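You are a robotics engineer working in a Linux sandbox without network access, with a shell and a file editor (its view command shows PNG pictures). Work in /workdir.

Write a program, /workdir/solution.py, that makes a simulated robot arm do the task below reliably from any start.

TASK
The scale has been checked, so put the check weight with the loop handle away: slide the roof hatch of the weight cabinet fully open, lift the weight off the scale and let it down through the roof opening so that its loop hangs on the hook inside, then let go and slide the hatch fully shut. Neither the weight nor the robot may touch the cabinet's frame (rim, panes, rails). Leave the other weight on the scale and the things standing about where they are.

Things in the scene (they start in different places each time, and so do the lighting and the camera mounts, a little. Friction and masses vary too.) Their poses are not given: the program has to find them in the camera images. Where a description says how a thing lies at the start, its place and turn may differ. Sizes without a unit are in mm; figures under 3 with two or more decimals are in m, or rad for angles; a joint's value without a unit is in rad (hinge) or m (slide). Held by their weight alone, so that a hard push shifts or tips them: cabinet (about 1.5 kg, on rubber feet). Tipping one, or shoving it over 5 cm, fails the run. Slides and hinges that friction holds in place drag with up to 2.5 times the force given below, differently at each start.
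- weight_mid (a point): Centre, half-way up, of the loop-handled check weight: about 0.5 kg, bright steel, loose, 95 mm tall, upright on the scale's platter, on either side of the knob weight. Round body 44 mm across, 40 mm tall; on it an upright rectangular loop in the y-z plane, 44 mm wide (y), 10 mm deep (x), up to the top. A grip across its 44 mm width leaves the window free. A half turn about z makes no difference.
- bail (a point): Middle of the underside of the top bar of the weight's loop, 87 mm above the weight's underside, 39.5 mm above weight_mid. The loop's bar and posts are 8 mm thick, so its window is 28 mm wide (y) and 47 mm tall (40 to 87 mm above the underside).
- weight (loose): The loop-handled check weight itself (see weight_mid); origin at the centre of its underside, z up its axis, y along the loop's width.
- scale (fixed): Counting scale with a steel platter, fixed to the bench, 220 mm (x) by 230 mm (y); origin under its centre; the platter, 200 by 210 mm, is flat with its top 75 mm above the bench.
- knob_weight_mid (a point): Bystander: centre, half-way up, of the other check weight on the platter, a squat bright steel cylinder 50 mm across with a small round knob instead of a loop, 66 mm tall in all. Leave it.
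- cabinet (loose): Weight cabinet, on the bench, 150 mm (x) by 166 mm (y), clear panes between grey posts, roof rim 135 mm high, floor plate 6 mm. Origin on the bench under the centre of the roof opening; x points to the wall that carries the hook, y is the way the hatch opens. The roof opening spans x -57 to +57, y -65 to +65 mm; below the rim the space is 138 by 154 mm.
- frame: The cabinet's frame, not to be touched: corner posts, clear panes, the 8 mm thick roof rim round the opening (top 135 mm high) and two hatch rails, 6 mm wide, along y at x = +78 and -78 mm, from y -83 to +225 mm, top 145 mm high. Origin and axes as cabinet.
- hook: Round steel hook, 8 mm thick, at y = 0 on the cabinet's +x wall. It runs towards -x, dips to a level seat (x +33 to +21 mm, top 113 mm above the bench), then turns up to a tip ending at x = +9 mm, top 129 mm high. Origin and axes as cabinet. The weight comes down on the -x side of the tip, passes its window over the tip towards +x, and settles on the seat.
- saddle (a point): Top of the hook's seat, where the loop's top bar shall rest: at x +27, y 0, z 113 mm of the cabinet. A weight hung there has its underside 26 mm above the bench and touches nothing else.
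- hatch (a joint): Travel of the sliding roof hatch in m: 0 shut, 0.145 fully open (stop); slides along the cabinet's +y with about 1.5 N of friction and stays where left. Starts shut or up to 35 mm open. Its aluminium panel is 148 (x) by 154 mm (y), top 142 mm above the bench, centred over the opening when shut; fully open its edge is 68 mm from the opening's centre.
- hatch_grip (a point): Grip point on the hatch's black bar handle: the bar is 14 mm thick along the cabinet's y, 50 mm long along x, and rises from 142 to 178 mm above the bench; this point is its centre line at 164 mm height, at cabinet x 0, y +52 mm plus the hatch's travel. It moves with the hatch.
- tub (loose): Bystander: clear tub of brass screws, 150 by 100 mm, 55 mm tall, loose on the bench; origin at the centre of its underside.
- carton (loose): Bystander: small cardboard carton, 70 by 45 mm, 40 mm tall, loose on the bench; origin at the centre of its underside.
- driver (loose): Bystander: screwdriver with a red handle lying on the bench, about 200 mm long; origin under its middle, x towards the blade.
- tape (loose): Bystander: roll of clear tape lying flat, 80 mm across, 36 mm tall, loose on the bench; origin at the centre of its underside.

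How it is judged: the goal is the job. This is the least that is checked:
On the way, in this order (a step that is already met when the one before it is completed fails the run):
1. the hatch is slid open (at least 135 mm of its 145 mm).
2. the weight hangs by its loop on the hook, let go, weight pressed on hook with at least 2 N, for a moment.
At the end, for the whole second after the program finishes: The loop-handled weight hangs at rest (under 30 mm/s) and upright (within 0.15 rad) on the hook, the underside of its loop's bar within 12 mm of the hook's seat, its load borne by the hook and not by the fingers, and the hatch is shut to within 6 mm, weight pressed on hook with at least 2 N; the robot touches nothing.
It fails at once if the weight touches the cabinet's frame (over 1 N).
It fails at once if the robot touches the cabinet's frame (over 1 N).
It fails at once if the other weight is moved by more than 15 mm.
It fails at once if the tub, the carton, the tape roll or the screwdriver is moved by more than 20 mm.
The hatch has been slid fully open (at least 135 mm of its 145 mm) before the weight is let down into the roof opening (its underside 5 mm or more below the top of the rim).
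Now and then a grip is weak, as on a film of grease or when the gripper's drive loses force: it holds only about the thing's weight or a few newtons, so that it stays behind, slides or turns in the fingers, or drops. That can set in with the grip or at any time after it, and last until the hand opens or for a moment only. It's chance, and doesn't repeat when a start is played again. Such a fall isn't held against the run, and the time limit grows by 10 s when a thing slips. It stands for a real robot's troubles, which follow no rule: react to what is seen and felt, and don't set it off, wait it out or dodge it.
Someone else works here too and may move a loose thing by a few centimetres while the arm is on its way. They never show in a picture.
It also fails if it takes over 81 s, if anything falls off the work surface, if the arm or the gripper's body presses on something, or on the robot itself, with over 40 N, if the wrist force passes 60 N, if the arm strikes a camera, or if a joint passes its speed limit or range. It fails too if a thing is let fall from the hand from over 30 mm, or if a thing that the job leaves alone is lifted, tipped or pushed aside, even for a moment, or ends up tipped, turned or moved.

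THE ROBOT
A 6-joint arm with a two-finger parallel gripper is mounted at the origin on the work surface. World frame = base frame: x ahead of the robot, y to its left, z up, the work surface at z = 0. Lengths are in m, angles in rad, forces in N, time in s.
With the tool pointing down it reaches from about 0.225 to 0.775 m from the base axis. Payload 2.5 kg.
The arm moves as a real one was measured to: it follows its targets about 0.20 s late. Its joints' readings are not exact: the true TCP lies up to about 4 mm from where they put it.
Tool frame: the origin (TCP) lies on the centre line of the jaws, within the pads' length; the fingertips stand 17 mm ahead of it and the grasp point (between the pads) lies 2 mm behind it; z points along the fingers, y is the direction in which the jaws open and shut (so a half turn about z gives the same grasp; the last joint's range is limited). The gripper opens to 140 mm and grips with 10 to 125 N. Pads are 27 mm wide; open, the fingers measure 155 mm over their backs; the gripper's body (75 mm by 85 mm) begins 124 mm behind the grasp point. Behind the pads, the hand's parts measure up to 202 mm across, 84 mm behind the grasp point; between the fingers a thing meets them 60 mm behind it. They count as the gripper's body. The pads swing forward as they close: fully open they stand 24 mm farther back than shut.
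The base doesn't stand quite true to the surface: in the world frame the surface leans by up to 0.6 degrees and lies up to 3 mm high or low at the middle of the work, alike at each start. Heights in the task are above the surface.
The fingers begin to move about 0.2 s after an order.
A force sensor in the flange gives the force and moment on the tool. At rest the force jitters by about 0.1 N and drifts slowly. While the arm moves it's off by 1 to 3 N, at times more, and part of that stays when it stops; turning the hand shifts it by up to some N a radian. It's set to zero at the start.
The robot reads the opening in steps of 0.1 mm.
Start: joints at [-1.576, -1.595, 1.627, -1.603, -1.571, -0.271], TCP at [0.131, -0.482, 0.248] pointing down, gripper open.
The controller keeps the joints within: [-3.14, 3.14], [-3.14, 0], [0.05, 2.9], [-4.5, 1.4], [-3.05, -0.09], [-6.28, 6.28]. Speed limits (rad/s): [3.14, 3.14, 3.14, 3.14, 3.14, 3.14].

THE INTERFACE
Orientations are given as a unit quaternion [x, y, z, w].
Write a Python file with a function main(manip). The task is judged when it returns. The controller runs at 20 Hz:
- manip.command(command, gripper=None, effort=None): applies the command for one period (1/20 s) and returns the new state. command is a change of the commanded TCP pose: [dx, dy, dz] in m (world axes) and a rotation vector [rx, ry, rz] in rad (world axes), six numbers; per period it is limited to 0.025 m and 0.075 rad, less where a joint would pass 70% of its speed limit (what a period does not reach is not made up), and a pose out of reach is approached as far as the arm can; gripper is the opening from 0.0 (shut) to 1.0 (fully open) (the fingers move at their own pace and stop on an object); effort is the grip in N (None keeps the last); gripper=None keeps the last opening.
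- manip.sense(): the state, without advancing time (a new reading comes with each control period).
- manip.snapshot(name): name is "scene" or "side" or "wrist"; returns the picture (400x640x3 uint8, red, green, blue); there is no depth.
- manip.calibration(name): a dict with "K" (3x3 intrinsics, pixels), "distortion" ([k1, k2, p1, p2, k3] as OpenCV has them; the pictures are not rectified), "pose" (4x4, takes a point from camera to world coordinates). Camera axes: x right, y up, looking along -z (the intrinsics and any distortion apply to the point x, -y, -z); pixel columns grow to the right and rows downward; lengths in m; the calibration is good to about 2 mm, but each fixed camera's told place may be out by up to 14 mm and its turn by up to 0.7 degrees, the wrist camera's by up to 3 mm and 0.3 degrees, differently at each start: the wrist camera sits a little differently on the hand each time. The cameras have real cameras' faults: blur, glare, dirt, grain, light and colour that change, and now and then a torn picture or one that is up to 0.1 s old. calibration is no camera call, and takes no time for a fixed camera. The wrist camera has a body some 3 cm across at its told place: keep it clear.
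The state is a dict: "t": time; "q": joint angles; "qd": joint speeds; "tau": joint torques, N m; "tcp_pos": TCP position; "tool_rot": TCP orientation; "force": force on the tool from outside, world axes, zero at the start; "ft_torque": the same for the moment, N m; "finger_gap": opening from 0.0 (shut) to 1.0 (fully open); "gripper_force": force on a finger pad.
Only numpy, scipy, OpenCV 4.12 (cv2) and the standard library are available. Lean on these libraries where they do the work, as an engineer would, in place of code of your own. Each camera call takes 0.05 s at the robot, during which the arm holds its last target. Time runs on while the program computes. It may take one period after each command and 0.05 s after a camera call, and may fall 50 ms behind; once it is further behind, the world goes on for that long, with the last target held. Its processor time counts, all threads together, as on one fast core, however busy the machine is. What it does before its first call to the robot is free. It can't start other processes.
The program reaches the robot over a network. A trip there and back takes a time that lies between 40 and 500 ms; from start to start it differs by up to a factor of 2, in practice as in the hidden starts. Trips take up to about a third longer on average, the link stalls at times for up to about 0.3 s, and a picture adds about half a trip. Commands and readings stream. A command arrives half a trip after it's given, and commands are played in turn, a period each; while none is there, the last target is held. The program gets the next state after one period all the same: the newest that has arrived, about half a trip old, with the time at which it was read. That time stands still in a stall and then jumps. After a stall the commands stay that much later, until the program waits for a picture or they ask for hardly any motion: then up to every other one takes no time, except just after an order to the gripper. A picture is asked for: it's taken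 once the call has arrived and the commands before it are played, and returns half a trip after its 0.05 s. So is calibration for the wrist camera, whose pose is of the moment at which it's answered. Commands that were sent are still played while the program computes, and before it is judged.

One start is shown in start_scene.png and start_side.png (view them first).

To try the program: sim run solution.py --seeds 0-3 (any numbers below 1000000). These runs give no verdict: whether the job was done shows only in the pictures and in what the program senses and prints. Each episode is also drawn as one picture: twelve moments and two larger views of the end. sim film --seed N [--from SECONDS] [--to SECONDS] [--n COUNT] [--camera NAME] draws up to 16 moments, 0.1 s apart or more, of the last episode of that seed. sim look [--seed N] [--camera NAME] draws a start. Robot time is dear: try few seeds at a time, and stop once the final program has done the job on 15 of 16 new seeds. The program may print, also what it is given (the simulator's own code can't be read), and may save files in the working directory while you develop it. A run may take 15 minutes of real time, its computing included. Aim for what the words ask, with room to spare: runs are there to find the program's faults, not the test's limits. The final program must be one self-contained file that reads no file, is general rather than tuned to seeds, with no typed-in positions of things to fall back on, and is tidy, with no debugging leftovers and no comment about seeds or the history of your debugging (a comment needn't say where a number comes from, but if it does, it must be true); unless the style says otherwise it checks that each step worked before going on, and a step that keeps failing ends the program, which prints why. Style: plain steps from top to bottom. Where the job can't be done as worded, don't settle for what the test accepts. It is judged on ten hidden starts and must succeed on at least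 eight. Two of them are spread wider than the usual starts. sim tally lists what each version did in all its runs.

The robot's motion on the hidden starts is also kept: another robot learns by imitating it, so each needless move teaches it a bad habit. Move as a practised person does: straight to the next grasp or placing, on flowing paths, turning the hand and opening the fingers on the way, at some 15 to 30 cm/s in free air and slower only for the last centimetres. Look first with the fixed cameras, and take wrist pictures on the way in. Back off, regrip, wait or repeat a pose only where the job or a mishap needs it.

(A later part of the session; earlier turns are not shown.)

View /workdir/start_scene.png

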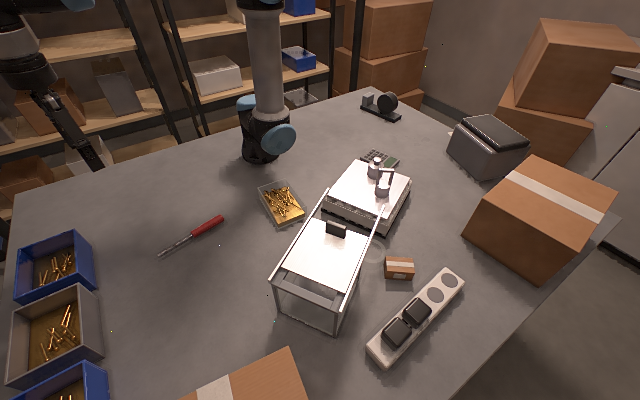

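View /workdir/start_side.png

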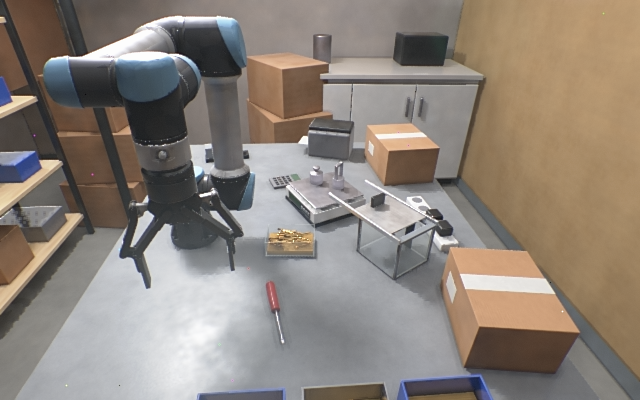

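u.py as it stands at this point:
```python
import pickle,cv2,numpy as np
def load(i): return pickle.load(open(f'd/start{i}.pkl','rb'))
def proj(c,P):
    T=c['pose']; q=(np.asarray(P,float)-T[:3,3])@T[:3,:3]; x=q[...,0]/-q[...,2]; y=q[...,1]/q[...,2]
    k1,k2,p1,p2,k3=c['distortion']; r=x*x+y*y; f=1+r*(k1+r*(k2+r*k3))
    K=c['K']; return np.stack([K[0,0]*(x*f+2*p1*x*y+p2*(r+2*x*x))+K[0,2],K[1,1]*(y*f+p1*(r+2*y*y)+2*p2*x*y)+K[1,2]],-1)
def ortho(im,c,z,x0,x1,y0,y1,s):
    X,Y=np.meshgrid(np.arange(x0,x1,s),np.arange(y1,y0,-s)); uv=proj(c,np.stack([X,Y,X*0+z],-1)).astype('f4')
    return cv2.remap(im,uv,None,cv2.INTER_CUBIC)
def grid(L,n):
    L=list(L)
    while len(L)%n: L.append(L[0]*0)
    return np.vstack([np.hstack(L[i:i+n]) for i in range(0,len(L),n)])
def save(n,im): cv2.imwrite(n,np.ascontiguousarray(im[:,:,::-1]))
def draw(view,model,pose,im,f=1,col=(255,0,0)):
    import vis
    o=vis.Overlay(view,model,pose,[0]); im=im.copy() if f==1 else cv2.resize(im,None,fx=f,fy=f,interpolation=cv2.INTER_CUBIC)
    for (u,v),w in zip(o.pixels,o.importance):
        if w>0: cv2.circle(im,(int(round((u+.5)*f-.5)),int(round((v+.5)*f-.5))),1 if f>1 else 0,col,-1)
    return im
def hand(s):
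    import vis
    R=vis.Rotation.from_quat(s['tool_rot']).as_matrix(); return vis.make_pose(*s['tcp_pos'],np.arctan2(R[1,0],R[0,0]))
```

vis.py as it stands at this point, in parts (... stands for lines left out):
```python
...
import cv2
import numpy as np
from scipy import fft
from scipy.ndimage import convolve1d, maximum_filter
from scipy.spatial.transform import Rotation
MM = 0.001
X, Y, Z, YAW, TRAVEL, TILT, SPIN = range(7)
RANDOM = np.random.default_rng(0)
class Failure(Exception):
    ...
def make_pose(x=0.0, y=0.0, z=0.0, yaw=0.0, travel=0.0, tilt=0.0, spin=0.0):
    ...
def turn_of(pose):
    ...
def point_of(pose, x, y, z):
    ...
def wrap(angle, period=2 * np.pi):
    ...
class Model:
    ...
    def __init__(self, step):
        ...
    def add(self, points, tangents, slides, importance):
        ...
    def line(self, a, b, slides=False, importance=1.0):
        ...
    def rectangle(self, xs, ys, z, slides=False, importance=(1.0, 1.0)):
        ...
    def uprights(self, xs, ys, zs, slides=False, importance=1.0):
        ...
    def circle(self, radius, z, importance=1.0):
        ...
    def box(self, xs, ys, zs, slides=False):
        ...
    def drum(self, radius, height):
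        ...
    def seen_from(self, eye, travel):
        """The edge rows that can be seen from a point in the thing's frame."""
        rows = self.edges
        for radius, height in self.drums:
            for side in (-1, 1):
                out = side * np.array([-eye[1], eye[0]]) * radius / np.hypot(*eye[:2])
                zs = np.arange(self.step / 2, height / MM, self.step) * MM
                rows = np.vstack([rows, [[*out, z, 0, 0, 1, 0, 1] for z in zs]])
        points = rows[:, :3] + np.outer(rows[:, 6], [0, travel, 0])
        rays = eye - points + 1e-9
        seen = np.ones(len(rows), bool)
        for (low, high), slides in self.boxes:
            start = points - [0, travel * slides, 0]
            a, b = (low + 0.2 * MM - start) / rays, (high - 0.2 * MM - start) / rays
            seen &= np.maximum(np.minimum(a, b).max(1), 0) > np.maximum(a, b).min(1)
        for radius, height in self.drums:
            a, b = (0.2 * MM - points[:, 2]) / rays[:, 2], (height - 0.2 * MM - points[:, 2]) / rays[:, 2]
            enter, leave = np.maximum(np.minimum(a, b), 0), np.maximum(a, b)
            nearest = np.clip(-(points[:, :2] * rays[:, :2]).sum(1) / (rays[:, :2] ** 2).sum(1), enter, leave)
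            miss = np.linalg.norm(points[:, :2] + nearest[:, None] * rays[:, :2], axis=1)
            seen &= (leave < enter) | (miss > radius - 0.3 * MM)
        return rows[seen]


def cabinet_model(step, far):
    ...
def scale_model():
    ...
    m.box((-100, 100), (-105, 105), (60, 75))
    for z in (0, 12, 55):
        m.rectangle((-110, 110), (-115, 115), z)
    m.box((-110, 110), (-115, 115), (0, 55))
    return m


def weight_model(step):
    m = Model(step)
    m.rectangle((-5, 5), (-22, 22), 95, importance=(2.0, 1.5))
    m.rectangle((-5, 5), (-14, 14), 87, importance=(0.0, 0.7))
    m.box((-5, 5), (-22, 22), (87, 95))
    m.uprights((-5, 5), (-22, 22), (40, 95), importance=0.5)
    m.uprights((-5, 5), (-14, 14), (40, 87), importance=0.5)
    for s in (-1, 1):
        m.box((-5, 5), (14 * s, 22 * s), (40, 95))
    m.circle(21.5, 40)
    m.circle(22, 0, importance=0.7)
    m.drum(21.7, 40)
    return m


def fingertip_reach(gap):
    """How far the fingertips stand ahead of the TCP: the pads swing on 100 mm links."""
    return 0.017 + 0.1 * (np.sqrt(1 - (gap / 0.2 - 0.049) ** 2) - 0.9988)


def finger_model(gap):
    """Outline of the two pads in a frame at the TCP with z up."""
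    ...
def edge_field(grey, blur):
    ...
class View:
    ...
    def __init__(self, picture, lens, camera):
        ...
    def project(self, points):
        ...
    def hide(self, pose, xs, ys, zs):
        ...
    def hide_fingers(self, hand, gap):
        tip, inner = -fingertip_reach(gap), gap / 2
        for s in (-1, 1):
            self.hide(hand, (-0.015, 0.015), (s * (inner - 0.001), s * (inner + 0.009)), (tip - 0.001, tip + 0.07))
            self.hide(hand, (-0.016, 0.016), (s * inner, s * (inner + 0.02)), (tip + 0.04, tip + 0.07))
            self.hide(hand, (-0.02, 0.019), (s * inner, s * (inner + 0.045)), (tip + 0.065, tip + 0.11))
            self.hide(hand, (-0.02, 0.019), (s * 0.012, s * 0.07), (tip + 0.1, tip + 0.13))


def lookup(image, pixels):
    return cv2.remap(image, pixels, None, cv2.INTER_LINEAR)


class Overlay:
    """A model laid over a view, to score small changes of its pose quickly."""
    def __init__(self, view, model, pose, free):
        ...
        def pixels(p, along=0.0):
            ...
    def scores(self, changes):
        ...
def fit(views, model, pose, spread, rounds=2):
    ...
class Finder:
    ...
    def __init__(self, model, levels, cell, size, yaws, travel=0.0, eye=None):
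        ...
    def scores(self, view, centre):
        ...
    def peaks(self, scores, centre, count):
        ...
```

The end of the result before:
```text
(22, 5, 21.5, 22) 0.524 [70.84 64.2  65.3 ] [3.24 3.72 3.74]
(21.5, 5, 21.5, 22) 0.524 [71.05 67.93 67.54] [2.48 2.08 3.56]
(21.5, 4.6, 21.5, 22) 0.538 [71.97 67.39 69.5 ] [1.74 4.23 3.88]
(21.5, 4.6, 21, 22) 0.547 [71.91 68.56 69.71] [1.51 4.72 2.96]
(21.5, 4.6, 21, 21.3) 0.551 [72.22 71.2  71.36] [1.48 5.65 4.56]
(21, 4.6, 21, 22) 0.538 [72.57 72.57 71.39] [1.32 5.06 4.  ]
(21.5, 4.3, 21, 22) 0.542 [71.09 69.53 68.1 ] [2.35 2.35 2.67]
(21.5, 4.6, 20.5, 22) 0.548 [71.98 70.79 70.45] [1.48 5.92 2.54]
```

```bash
cd /workdir; python3 - <<'E'
s=open('vis.py').read()
a=s.index('def weight_model');b=s.index('def fingertip_reach')
s=s[:a]+'''def weight_model(step):
    """The weight's edges are bevelled, so its top faces look a little smaller than its sizes."""
    m = Model(step)
    m.rectangle((-4.6, 4.6), (-21.4, 21.4), 95, importance=(2.0, 1.5))
    m.rectangle((-4.6, 4.6), (-14, 14), 87, importance=(0.0, 0.7))
    m.box((-4.6, 4.6), (-21.4, 21.4), (87, 95))
    m.uprights((-5, 5), (-22, 22), (40, 95), importance=0.5)
    m.uprights((-5, 5), (-14, 14), (40, 87), importance=0.5)
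    for s in (-1, 1):
        m.box((-5, 5), (14 * s, 22 * s), (40, 94))
    m.circle(21, 40)
    m.circle(21.5, 0, importance=0.7)
    m.drum(21.6, 39.5)
    return m


'''+s[b:]
a=s.index('            self.hide(hand, (-0.016');b=s.index('def lookup')
s=s[:a]+'''            self.hide(hand, (-0.015, 0.015), (s * inner, s * (inner + 0.016)), (tip + 0.06, tip + 0.085))
            self.hide(hand, (-0.02, 0.017), (s * inner * 0.7, s * (inner + 0.04)), (tip + 0.085, tip + 0.13))


'''+s[b:]
s=s.replace("miss > radius - 0.3 * MM","miss > radius - 0.5 * MM")
open('vis.py','w').write(s)
E
cat > act.py <<'E'


# ---------------------------------------------------------------- finding things

WORK_CENTRE = np.array([0.5, 0.0, 0.0])
PLATTER = 0.075
CABINET_FAR, CABINET_NEAR = cabinet_model(8, far=True), cabinet_model(4, far=False)
WEIGHT_FAR, WEIGHT_NEAR = weight_model(4), weight_model(1.5)
SCALE = scale_model()
CABINET_FINDER = Finder(cabinet_model(4, far=True), (142, 135, 177), 0.005, 200, np.arange(-180, 180, 4), 0.017)
WEIGHT_FINDER = Finder(WEIGHT_NEAR, (95, 40, 0), 0.0012, 200, np.arange(0, 180, 6))


def best_of(results, good_enough):
    """The best (pose, score) of a lazy sequence, which is left as soon as one is good enough."""
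    best = None, 0.0
    for result in results:
        best = max(best, result, key=lambda r: r[1])
        if best[1] > good_enough:
            break
    return best


def grid(xs, ys):
    return np.stack(np.meshgrid(xs, ys), -1).reshape(-1, 2)


def slide_to_best(view, model, pose, frame_range, hatch_range):
    """Slide the cabinet's frame and its hatch along the rails, each by itself, to the best match."""
    along = turn_of(pose)[:2, 1]
    frame, hatch = grid(np.arange(-frame_range, frame_range + 1e-6, MM), np.arange(-hatch_range, hatch_range + 1e-6, MM)).T
    changes = np.c_[np.outer(frame, along), hatch - frame]
    pose = pose.copy()
    pose[[X, Y, TRAVEL]] += changes[Overlay(view, model, pose, [X, Y, TRAVEL]).scores(changes).argmax()]
    return pose


def find_from_afar(views, finders, model, travel=0.0):
    """A thing's pose in each fixed camera. They disagree by centimetres, so each is fitted by itself."""
    maps = [finder.scores(view, WORK_CENTRE) for finder, view in zip(finders, views)]
    joint = sum(maximum_filter(scores, (1, 7, 7)) + 0.2 * scores for scores in maps)
    spread = make_pose(0.005, 0.005, yaw=0.03, travel=0.012 if travel else 0.0)

    def fit_each(guess):
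        fits = []
        for finder, view, scores in zip(finders, views, maps):
            start = finder.peak_near(scores, WORK_CENTRE, guess, 4)
            start[TRAVEL] = travel
            fits.append(fit([view], model, start, spread))
        return np.array([pose for pose, _ in fits]), np.mean([score for _, score in fits])

    return best_of(map(fit_each, finders[0].peaks(joint, WORK_CENTRE, 10)), 0.45)


def find_weight_from_afar(views, scale):
    """The likeliest place and turn of the loop weight on the platter."""
    steps = np.arange(-0.045, 0.046, 0.003)
    shifts = grid(steps, steps) @ turn_of(scale)[:2, :2].T
    guesses = []
    for yaw in np.radians(np.arange(0, 180, 20)):
        for x, y in grid((-0.045, 0.045), (-0.045, 0.045)):
            pose = make_pose(*point_of(scale, x, y, PLATTER), yaw)
            overlays = [Overlay(view, WEIGHT_FAR, pose, [X, Y]) for view in views]
            scores = sum(overlay.scores(shifts) / overlay.whole for overlay in overlays)
            pose[:2] += shifts[scores.argmax()]
            guesses.append((pose, scores.max()))
    guesses.sort(key=lambda guess: -guess[1])
    return best_of((fit(views, WEIGHT_FAR, pose, make_pose(0.003, 0.003, yaw=0.15)) for pose, _ in guesses[:4]), 1)[0]


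def find_cabinet(view, guess):
    """The cabinet in a wrist picture, within some centimetres of a guess."""
    def refine(pose):
        pose[TRAVEL] = guess[TRAVEL]
        pose, _ = fit([view], CABINET_NEAR, pose, make_pose(0.002, 0.002, 0.003, 0.008), 1)
        pose = slide_to_best(view, CABINET_NEAR, pose, 0.02, 0.02)
        return fit([view], CABINET_NEAR, pose, make_pose(0.001, 0.001, 0.002, 0.004, 0.001))

    def guesses():
        yield guess.copy()
        centre = point_of(guess, 0, 0.06, 0)
        for turns in (np.arange(-6, 7, 1.5), np.arange(-30, 31, 2)):
            finder = Finder(CABINET_NEAR, (142, 135, 177), 0.003, 160, np.degrees(guess[YAW]) + turns, guess[TRAVEL])
            yield from finder.peaks(finder.scores(view, centre), centre, 2)

    return best_of(map(refine, guesses()), 0.68)


def find_weight(view, centre):
    """The upright weight in a wrist picture, within 10 cm of a place on the surface it stands on."""
    guesses = WEIGHT_FINDER.peaks(WEIGHT_FINDER.scores(view, centre), centre, 6)
    return best_of((fit([view], WEIGHT_NEAR, pose, make_pose(0.001, 0.001, yaw=0.05)) for pose in guesses), 0.52)


def find_weight_in_hand(view, hand, hold):
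    """The weight between the pads, where it may have slid down or swung."""
    def refine(slid):
        guess = make_pose(*point_of(hand, *hold - [0, 0, slid]), hand[YAW])
        pose, score = fit([view], WEIGHT_NEAR, guess, make_pose(0.001, 0.001, 0.001, tilt=0.01))
        return pose, score - (0.04 if slid else 0)

    return best_of(map(refine, np.arange(0, 0.036, 0.005)), 0.5)


# ---------------------------------------------------------------- the arm

PERIOD = 0.05
FULL_GAP = 0.14
FAST, BRISK, SLOW, CREEP = 0.28, 0.16, 0.06, 0.012
TURN_RATE = 1.2


class Arm:
    """Moves the hand, which points down, and takes pictures."""

    def __init__(self, manip):
        self.manip = manip
        self.state = manip.sense()
        self.target = self.hand
        self.lens = manip.calibration("wrist")
        self.mount = np.linalg.inv(self.tool()) @ self.lens["pose"]
        self.trail = [self.hand]

    def tool(self):
        matrix = np.eye(4)
        matrix[:3, :3] = Rotation.from_quat(self.state["tool_rot"]).as_matrix()
        matrix[:3, 3] = self.state["tcp_pos"]
        return matrix

    @property
    def hand(self):
        """The TCP's pose, with x towards the wrist camera and z up."""
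        tool = self.tool()
        return make_pose(*tool[:3, 3], np.arctan2(tool[1, 0], tool[0, 0]))

    @property
    def gap(self):
        return self.state["finger_gap"] * FULL_GAP

    @property
    def force(self):
        return np.array(self.state["force"])

    def step(self, target, gap=None, effort=None):
        change = target - self.target
        opening = None if gap is None else gap / FULL_GAP
        self.state = self.manip.command([*change[:3], 0, 0, wrap(change[YAW])], opening, effort)
        self.target = target
        self.trail.append(self.hand)

    def move(self, legs, gap=None, stop=None, ease=9):
        """One flowing move through (point, yaw, speed) legs. Returns False if stop() ended it early."""
        poses, times = [self.target], [0.0]
        for point, yaw, speed in legs:
            turn = wrap(yaw - poses[-1][YAW])
            times.append(times[-1] + max(np.linalg.norm(point - poses[-1][:3]) / speed, abs(turn) / TURN_RATE, 1e-3))
            poses.append(make_pose(*point, poses[-1][YAW] + turn))
        ticks = np.arange(1 - ease // 2, times[-1] / PERIOD + ease // 2 + 1) * PERIOD
        path = np.array([np.interp(ticks, times, column) for column in np.array(poses).T]).T
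        window = np.hanning(ease + 2)[1:-1]
        for pose in convolve1d(path, window / window.sum(), axis=0, mode="nearest"):
            self.step(pose, gap)
            gap = None
            if stop and stop():
                return False
        return True

    def settle(self, stop=None):
        """Let the arm catch up with its target. Returns False if stop() came first."""
        for _ in range(12):
            if np.linalg.norm((self.hand - self.target)[:3]) < 1.5 * MM and \
                    abs(wrap(self.hand[YAW] - self.target[YAW])) < 0.01:
                break
            self.step(self.target)
            if stop and stop():
                return False
        return True

    def halt(self):
        """Take back what the arm has not yet followed of its commands."""
        goal = self.hand
        for share in np.linspace(0, 1, 2 + int(np.linalg.norm((goal - self.target)[:3]) / 0.02))[1:]:
            self.step(self.target + share * make_pose(*(goal - self.target)[:3]))

    def grip(self, width, effort):
        """Close the fingers. Returns whether they met something of about that width."""
        self.step(self.target, 0.0, effort)
        for tick in range(30):
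            before = self.gap
            self.step(self.target)
            if tick > 4 and abs(self.gap - before) < 0.3 * MM and self.gap < width + 0.008:
                break
        return abs(self.gap - width) < 0.004

    def release(self, gap):
        before = self.gap
        self.step(self.target, gap)
        for _ in range(20):
            if self.gap > min(before + 0.008, gap - 0.002):
                break
            self.step(self.target)

    def look(self, hide_fingers=True):
        picture = self.manip.snapshot("wrist")
        self.state = self.manip.sense()
        view = View(picture, self.lens, self.tool() @ self.mount)
        if hide_fingers:
            view.hide_fingers(self.hand, self.gap)
        return view

    def look_for(self, what, find, least_score):
        """A pose from a wrist picture, with further pictures if one is spoilt."""
        for _ in range(3):
            pose, score = find(self.look())
            if score >= least_score:
                return pose
        raise Failure(f"cannot see {what} (best match {score:.2f})")


# ---------------------------------------------------------------- the steps

OPEN, SHUT = 0.145, 0.0
HANDLE_Y, HANDLE_THICKNESS, HANDLE_GAP, HANDLE_GRIP_Z = 0.052, 0.014, 0.046, 0.168
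WEIGHT_WIDTH, WEIGHT_GAP, WEIGHT_GRIP_Z = 0.044, 0.068, 0.077
CLEAR_Z = 0.225  # the TCP's height at which the fingertips pass over the handle and the weights
CARRY_Z = 0.21  # the height at which the weight's underside passes over the handle
DROP_X, SEAT_X = -0.025, 0.027  # the weight's axis on its way down, and on the hook's seat
THREAD_Z, HUNG_Z = 0.054, 0.026  # its underside as the window passes the hook's tip, and when hung
UP = np.array([0.0, 0.0, 1.0])


def at_height(pose, z):
    return np.array([pose[X], pose[Y], z])


def calibrate_wrist_camera(arm):
    """Correct the camera's told place by where it sees the fingertips."""
    def find(_):
        view = arm.look(hide_fingers=False)
        return best_of((fit([view], finger_model(arm.gap), arm.hand, make_pose(0.002, 0.002, 0.002, 0.002), 3)
                        for _ in range(3)), 1)

    for _ in range(3):
        pose, score = find(None)
        if score > 0.55:
            arm.mount[:3, 3] -= arm.tool()[:3, :3].T @ (pose - arm.hand)[:3]
            return
    print("The fingertips are not clear in the wrist picture: its told place is used.")


def survey(manip):
    """Rough poses of the cabinet, the scale and the weight from the fixed cameras."""
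    lenses = {name: manip.calibration(name) for name in ("scene", "side")}
    for _ in range(3):
        views = [View(manip.snapshot(name), lens, lens["pose"]) for name, lens in lenses.items()]
        cabinets, cabinet_score = find_from_afar(views, [CABINET_FINDER] * 2, CABINET_FAR, travel=0.017)
        finders = [Finder(SCALE, (0, 12, 55, 75), 0.005, 200, np.arange(-90, 90, 5), eye=view.camera[:3, 3] - WORK_CENTRE)
                   for view in views]
        scales, scale_score = find_from_afar(views, finders, SCALE)
        if min(cabinet_score, scale_score) > 0.35:
            scale = scales.mean(0)
            for view, seen in zip(views, scales):
                view.camera[:3, 3] += (scale - seen)[:3]
            return cabinets.mean(0), scale, find_weight_from_afar(views, scale)
    raise Failure(f"the fixed cameras do not show the cabinet ({cabinet_score:.2f}) and the scale ({scale_score:.2f})")


def handle_point(cabinet, z, travel=None):
    return point_of(cabinet, 0, HANDLE_Y + (cabinet[TRAVEL] if travel is None else travel), z)


def go_above_handle(arm, cabinet):
    """Stop a little short of the handle, where the whole roof is in view."""
    legs = [(handle_point(cabinet, CLEAR_Z + 0.01, min(cabinet[TRAVEL], OPEN - 0.03)), cabinet[YAW], FAST)]
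    gap = HANDLE_GAP
    if arm.hand[Z] < CLEAR_Z - 0.02:
        legs.insert(0, (at_height(arm.target, CLEAR_Z - 0.005), arm.target[YAW], FAST))
        gap = None
    arm.move(legs, gap)
    arm.settle()


def slide_hatch(arm, cabinet, travel):
    """From above the handle: grip it, slide the hatch to a travel and let go. Returns the cabinet's pose."""
    for attempt in range(4):
        if attempt:
            go_above_handle(arm, cabinet)
        cabinet = arm.look_for("the cabinet", lambda view: find_cabinet(view, cabinet), 0.5)
        yaw, rest = cabinet[YAW], arm.force

        def bumped():
            return arm.force[Z] - rest[Z] > 8

        if not (arm.move([(handle_point(cabinet, CLEAR_Z - 0.015), yaw, BRISK),
                          (handle_point(cabinet, HANDLE_GRIP_Z), yaw, 0.1)], HANDLE_GAP, bumped, ease=7)):
            arm.halt()
            print("The fingers met something on the way to the handle.")
            continue
        if arm.grip(HANDLE_THICKNESS, 25):
            way, rest = np.sign(travel - cabinet[TRAVEL]), arm.force

            def jammed():
                return way * (rest - arm.force) @ turn_of(cabinet)[:, 1] > 10

            if not (arm.move([(handle_point(cabinet, HANDLE_GRIP_Z, travel - way * 0.006), yaw, BRISK),
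                              (handle_point(cabinet, HANDLE_GRIP_Z, travel), yaw, 0.03)], stop=jammed)
                    and arm.settle(jammed)):
                arm.halt()
            cabinet[TRAVEL] = (arm.hand - cabinet)[:3] @ turn_of(cabinet)[:, 1] - HANDLE_Y
        arm.release(HANDLE_GAP)
        cabinet = arm.look_for("the cabinet", lambda view: find_cabinet(view, cabinet), 0.5)
        print(f"The hatch stands at {cabinet[TRAVEL] / MM:.1f} mm.")
        if abs(cabinet[TRAVEL] - travel) < 0.004:
            return cabinet
    raise Failure("the hatch does not go to its stop")


def grasp_yaw(weight, wanted):
    return wanted + wrap(weight[YAW] - wanted, np.pi)


def above_weight(weight):
    return at_height(weight, max(weight[Z] + 0.145, CLEAR_Z - 0.01))


def grip_weight(arm, weight, cabinet):
    """Go to the weight and grip its loop. Returns its place in the hand."""
    for _ in range(4):
        yaw = grasp_yaw(weight, cabinet[YAW])
        legs = [(above_weight(weight), yaw, FAST)]
        if arm.hand[Z] < CLEAR_Z - 0.03:
            legs.insert(0, (at_height(arm.target, CLEAR_Z - 0.005), arm.target[YAW], FAST))
        arm.move(legs, WEIGHT_GAP)
        arm.settle()
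        guess = weight
        weight = arm.look_for("the weight", lambda view: find_weight(view, guess[:3]), 0.4)
        yaw, rest = grasp_yaw(weight, yaw), arm.force

        def bumped():
            return arm.force[Z] - rest[Z] > 6

        if not arm.move([(point_of(weight, 0, 0, 0.128), yaw, BRISK),
                         (point_of(weight, 0, 0, WEIGHT_GRIP_Z), yaw, 0.11)], stop=bumped, ease=7):
            arm.halt()
            print("The fingers met something on the way to the weight.")
        elif arm.grip(WEIGHT_WIDTH, 25):
            return np.array([0, 0, -WEIGHT_GRIP_Z])
        else:
            print(f"The fingers closed to {arm.gap / MM:.1f} mm: that is not the loop.")
            arm.release(WEIGHT_GAP)
    raise Failure("cannot grip the weight")


def hang_weight(arm, cabinet, hold):
    """Carry the gripped weight to the hook and let go. Returns the cabinet's pose and whether it got there."""
    def lost():
        return arm.gap < WEIGHT_WIDTH - 0.006

    def hand_for(x, z):
        return point_of(cabinet, x - hold[X], 0, z - hold[Z])

    start = arm.target
    lifted = at_height(start, CARRY_Z - 0.03 - hold[Z])
    hover = hand_for(DROP_X, CARRY_Z - 0.025)
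    away = (hover - lifted) * [1, 1, 0]
    away *= min(0.06 / (np.linalg.norm(away) + 1e-6), 0.4)
    top = cabinet[Z] + CARRY_Z - hold[Z]
    if not (arm.move([(start[:3] + 0.01 * UP, start[YAW], 0.08), (lifted, start[YAW], FAST),
                      (at_height(lifted + away, top), start[YAW] + 0.15 * wrap(cabinet[YAW] - start[YAW]), FAST),
                      (at_height(hover - away, top), cabinet[YAW] - 0.1 * wrap(cabinet[YAW] - start[YAW]), FAST),
                      (hover, cabinet[YAW], BRISK)], stop=lost) and arm.settle(lost)):
        return cabinet, False

    def find_both(view):
        nonlocal hold
        weight, score = find_weight_in_hand(view, arm.hand, hold)
        print("DBG inhand", (weight - arm.hand)[:3] @ turn_of(arm.hand) / MM, weight[TILT], score)
        view.hide(weight, (-0.022, 0.022), (-0.024, 0.024), (0, 0.04))
        view.hide(weight, (-0.007, 0.007), (-0.024, 0.024), (0.04, 0.095))
        return find_cabinet(view, cabinet)

    cabinet = arm.look_for("the cabinet", find_both, 0.5)
    yaw, rest = cabinet[YAW], arm.force
    arm.move([(hand_for(DROP_X, 0.165), yaw, BRISK), (hand_for(DROP_X, THREAD_Z + 0.02), yaw, BRISK),
              (hand_for(DROP_X, THREAD_Z), yaw, SLOW)], stop=lost, ease=7)
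    arm.look()
    arm.move([(hand_for(SEAT_X, THREAD_Z), yaw, SLOW), (hand_for(SEAT_X, HUNG_Z + 0.006), yaw, SLOW)], stop=lost, ease=5)

    def seated():
        return arm.force[Z] - rest[Z] > 3

    if arm.move([(hand_for(SEAT_X, HUNG_Z - 0.012), yaw, CREEP)], stop=seated, ease=1):
        raise Failure("the hook does not take the weight")
    print("DBG seat", (arm.hand[Z] - hand_for(SEAT_X, HUNG_Z)[Z]) / MM)
    arm.halt()
    arm.release(WEIGHT_GAP)
    return cabinet, True


def do_job(manip):
    arm = Arm(manip)
    calibrate_wrist_camera(arm)
    cabinet, scale, weight = survey(manip)

    go_above_handle(arm, cabinet)
    cabinet = slide_hatch(arm, cabinet, OPEN)

    weight[Z] = cabinet[Z] + PLATTER
    hold = grip_weight(arm, weight, cabinet)
    cabinet, hung = hang_weight(arm, cabinet, hold)
    if not hung:
        raise Failure("lost")

    go_above_handle(arm, cabinet)
    cabinet = slide_hatch(arm, cabinet, SHUT)
    arm.move([(at_height(arm.target, CLEAR_Z + 0.01), arm.target[YAW], BRISK)])
    arm.settle()


def main(manip):
    try:
        do_job(manip)
        print("Done: the weight hangs on the hook and the hatch is shut.")
    except Failure as failure:
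        print(f"Stopped: {failure}.")
E
cat >> vis.py <<'E'

    def peak_near(self, scores, centre, guess, cells):
        """The best place within some cells of a guess, at the guess's turn."""
        c, r = np.round((guess - make_pose(*centre))[:2] / self.cell + self.size / 2).astype(int)
        near = np.full_like(scores[0], -np.inf)
        window = np.s_[max(r - cells, 0):r + cells + 1, max(c - cells, 0):c + cells + 1]
        near[window] = scores[np.abs(self.yaws - guess[YAW]).argmin()][window]
        r, c = np.unravel_index(near.argmax(), near.shape)
        return guess + make_pose(*(centre[:2] + (np.array([c, r]) - self.size / 2) * self.cell - guess[:2]))
E
cat vis.py act.py > solution.py
cat > wrap.py <<'E'


# ---- development wrapper
import pickle as _pk, os as _os, time as _time
np.set_printoptions(precision=1,suppress=True,linewidth=170)
_main=main
def _f(p): return np.r_[p[:3]*1e3,np.degrees(p[3]),p[4]*1e3,np.degrees(p[5:])]
class _Rec:
    def __init__(s,m): s.m=m;s.log=[];s.pics=[];s.cal={};s.fits=[]
    def command(s,c,g=None,e=None):
        c,g,e=_inject(s,c,g,e)
        st=s.m.command(c,g,e);s.log.append((np.array(c),g,st));return st
    def sense(s): return s.m.sense()
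    def snapshot(s,n):
        im=s.m.snapshot(n);s.pics.append((n,im,s.m.sense()));return im
    def calibration(s,n): s.cal[n]=s.m.calibration(n);return s.cal[n]
def _inject(s,c,g,e): return c,g,e
def _trace(name):
    f=globals()[name]
    def g(*a,**k):
        t=_time.process_time();r=f(*a,**k);dt=_time.process_time()-t
        p=r[0]
        print(f'  [{_R.sense()["t"]:.1f}] {name}',None if p is None else _f(p if p.ndim==1 else p.mean(0)),'%.2f'%r[1],'cpu %.2f'%dt)
        if isinstance(a[0],View): _R.fits.append((name,len(_R.pics)-1,a[0].camera,a[0].clear.astype(bool),None if p is None else p.copy(),r[1],[x.copy() if hasattr(x,'copy') else x for x in a[1:]]))
        return r
    globals()[name]=g
for _n in ('find_from_afar','find_cabinet','find_weight','find_weight_in_hand'): _trace(_n)
def main(m):
    global _R
    _R=_Rec(m)
    try: _main(_R)
    finally:
        k=int(abs(_R.cal['scene']['pose'][0,3])*1e7);print('KEY',k)
        _pk.dump((_R.log,_R.pics,_R.cal,_R.fits),open(f'd/r{k}.pkl','wb'))
E
cat > run.sh <<'E'
#!/bin/bash
# usage: run.sh seeds [extra file]
cat solution.py wrap.py $2 > dev.py
sim run dev.py --seeds $1 > out.txt 2>&1
awk '/^seed [0-9]+:/{s=$2; sub(":","",s)} /KEY/{system("mv d/r"$2".pkl d/run"s".pkl")}' out.txt
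grep -v -e KEY -e 'printed:' out.txt | sed 's/(forces smoothed.*limit)//'
E
chmod +x run.sh; cat > t5.py <<'E'
from u import *; from solution import *; import time
class M:
    def __init__(s,d): s.d=d
    def calibration(s,n): return s.d[n][1]
    def snapshot(s,n): return s.d[n][0]
np.set_printoptions(precision=3,suppress=True,linewidth=170)
for i in range(12):
    t=time.time();c,s,w=survey(M(load(i)));print(i,c[:5],s[:4],w[:4],round(time.time()-t,2))
E
python3 t5.py && ./run.sh 0
```

```text
0 [ 0.571 -0.298  0.     0.223  0.019] [ 0.528  0.204  0.    -0.396] [ 0.504  0.273  0.075 -0.046] 1.52
1 [ 0.611 -0.209  0.    -0.311  0.011] [0.569 0.195 0.    0.31 ] [0.588 0.146 0.075 2.417] 1.33
2 [ 0.46  -0.344  0.    -0.336  0.024] [ 0.513  0.337  0.    -0.096] [0.489 0.32  0.075 2.79 ] 1.28
3 [ 0.614 -0.184  0.     0.229  0.021] [ 0.472  0.223  0.    -1.553] [0.498 0.204 0.075 0.976] 2.01
4 [ 0.549 -0.249  0.     0.39   0.033] [0.452 0.195 0.    0.119] [ 0.392  0.187  0.075 -0.049] 2.96
5 [ 0.638 -0.13   0.    -0.207  0.017] [0.464 0.171 0.    0.097] [0.523 0.178 0.075 1.976] 2.51
6 [ 0.589 -0.231  0.    -0.228  0.009] [0.602 0.151 0.    0.018] [0.569 0.219 0.075 0.427] 2.58
7 [ 0.577 -0.343  0.     0.171  0.027] [0.507 0.388 0.    0.099] [0.559 0.376 0.075 1.483] 2.28
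8 [ 0.507 -0.173  0.    -0.177  0.022] [0.502 0.286 0.    0.12 ] [0.503 0.347 0.075 1.537] 2.17
9 [ 0.611 -0.236  0.    -0.379  0.023] [0.459 0.218 0.    0.246] [0.499 0.273 0.075 2.172] 2.02
10 [ 0.578 -0.287  0.    -0.524  0.026] [ 0.507  0.172  0.    -0.324] [0.507 0.1   0.075 1.264] 1.83
11 [ 0.429 -0.324  0.    -0.062  0.017] [ 0.565  0.196  0.    -0.768] [0.549 0.237 0.075 0.888] 2.18
seed 0: ran (26.38 s, 0.49 s of it while the program computed)
  peaks : {'wrist_N': 14.22, 'joint_speed': 0.24}
      [0.6] find_from_afar [ 570.5 -298.3    0.    12.7   19.6    0.     0. ] 0.53 cpu 0.94
      [0.7] find_from_afar [528.5 204.2   0.  -22.8   0.    0.    0. ] 0.48 cpu 0.32
      [3.5] find_cabinet [ 578.8 -294.2   -4.7   13.2   19.     0.     0. ] 0.85 cpu 0.16
      [6.8] find_cabinet [ 579.5 -293.6   -3.9   13.4  143.5    0.     0. ] 0.73 cpu 0.12
    The hatch stands at 143.5 mm.
      [9.1] find_weight [510.8 265.8  71.1  -0.4   0.    0.    0. ] 0.57 cpu 0.08
      [14.1] find_weight_in_hand [ 555.5 -299.1  182.1   13.4    0.     0.4    0. ] 0.53 cpu 0.03
    DBG inhand [  0.4  -0.2 -75.6] 0.006601764093610979 0.5286234617233276
      [14.1] find_cabinet [ 578.1 -294.6   -4.    13.4  144.1    0.     0. ] 0.78 cpu 0.10
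    DBG seat -1.9490115169846083
      [20.4] find_cabinet [ 579.1 -293.6   -3.9   13.4  143.6    0.     0. ] 0.85 cpu 0.10
      [23.9] find_cabinet [ 577.8 -290.1   -4.5   13.4   -2.9    0.     0. ] 0.80 cpu 0.09
    The hatch stands at -2.9 mm.
    Done: the weight hangs on the hook and the hatch is shut.
seed 0 drawn, picture: /workdir/pics/film_20_0.png
1 run
```

View /workdir/pics/film_20_0.png

```bash
cd /workdir; cat > show.py <<'E'
import sys; from u import *; from solution import *
def views(i):
    log,pics,cal,fits=pickle.load(open(f'd/run{i}.pkl','rb'))
    for name,k,cam,clear,p,sc,args in fits:
        v=View(pics[k][1],cal['wrist'],cam); v.clear=clear.astype('f4'); yield name,v,pics[k][1],p,sc,args,pics[k][2]
if __name__=='__main__':
  L=[]
  for i in sys.argv[1:]:
    for name,v,im,p,sc,args,st in views(i):
        o=draw(v,CABINET_NEAR if 'cab' in name else WEIGHT_NEAR,p,(im*(.75+.25*v.clear[...,None])).astype('u1'))
        cv2.putText(o,f'{i} {name} {st["t"]:.1f} {sc:.2f}',(5,15),0,.5,(255,255,0));L.append(o)
  save('a.png',grid(L,3))
E
cat > plot.py <<'E'
import sys; from u import *
L=[]
for i in sys.argv[1:]:
    log=pickle.load(open(f'd/run{i}.pkl','rb'))[0]
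    t=np.array([s['t'] for c,g,s in log]);P=np.array([s['tcp_pos'] for c,g,s in log]);F=np.array([s['force'] for c,g,s in log])
    v=np.r_[0,np.linalg.norm(np.diff(P,axis=0),axis=1)/np.maximum(np.diff(t),.03)]
    im=np.full((620,1900,3),255,'u1');k=1880/t[-1]
    def pl(y,y0,sc,col): cv2.polylines(im,[np.c_[t*k,y0-y*sc].astype('i4')],0,col,1,cv2.LINE_AA);cv2.line(im,(0,y0),(1900,y0),(200,200,200))
    for s in range(int(t[-1])+1): cv2.line(im,(int(s*k),0),(int(s*k),620),(230,230,230));cv2.putText(im,str(s),(int(s*k),612),0,.4,(0,0,0))
    pl(v,140,400,(0,0,0));pl(P[:,2],140,400,(0,0,255))
    pl(np.array([s['finger_gap'] for c,g,s in log])*140,260,1,(0,150,0));pl(np.array([s['gripper_force'] for c,g,s in log]),260,2,(200,0,200))
    for j,c in enumerate([(255,0,0),(0,160,0),(0,0,255)]): pl(F[:,j],420,8,c)
    L.append(im)
save('b.png',grid(L,1))
E
python3 show.py 0; python3 plot.py 0
```

View /workdir/a.png

View /workdir/b.png

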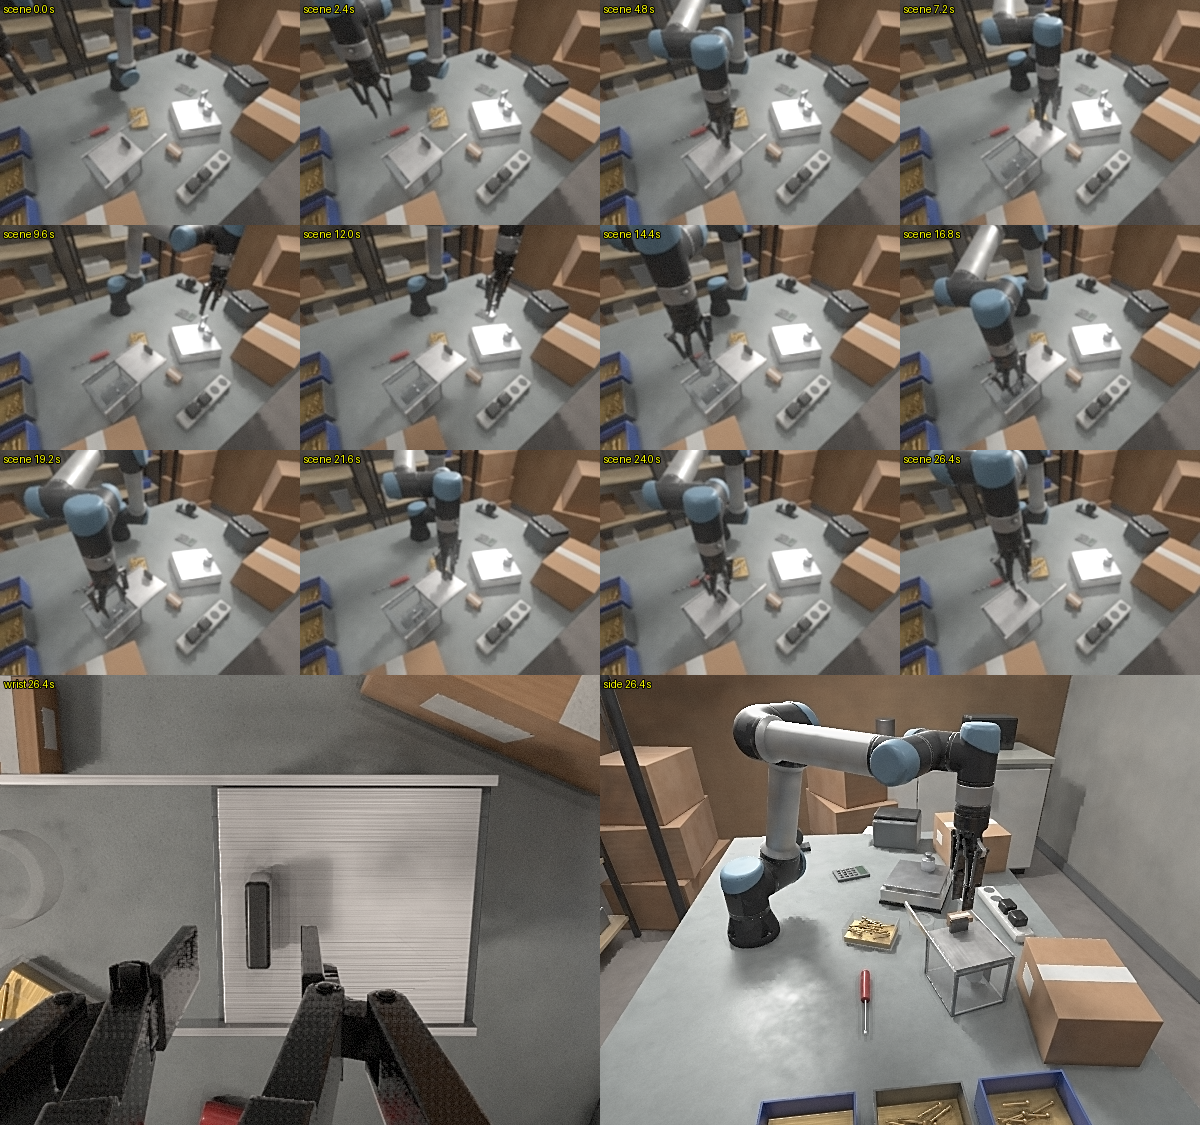

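```text
Traceback (most recent call last):
  File "/workdir/show.py", line 12, in <module>
    save('a.png',grid(L,3))
    ~~~~^^^^^^^^^^^^^^^^^^^
  File "/workdir/u.py", line 14, in save
    def save(n,im): cv2.imwrite(n,np.ascontiguousarray(im[:,:,::-1]))
                                                       ~~^^^^^^^^^^
IndexError: too many indices for array: array is 2-dimensional, but 3 were indexed
```

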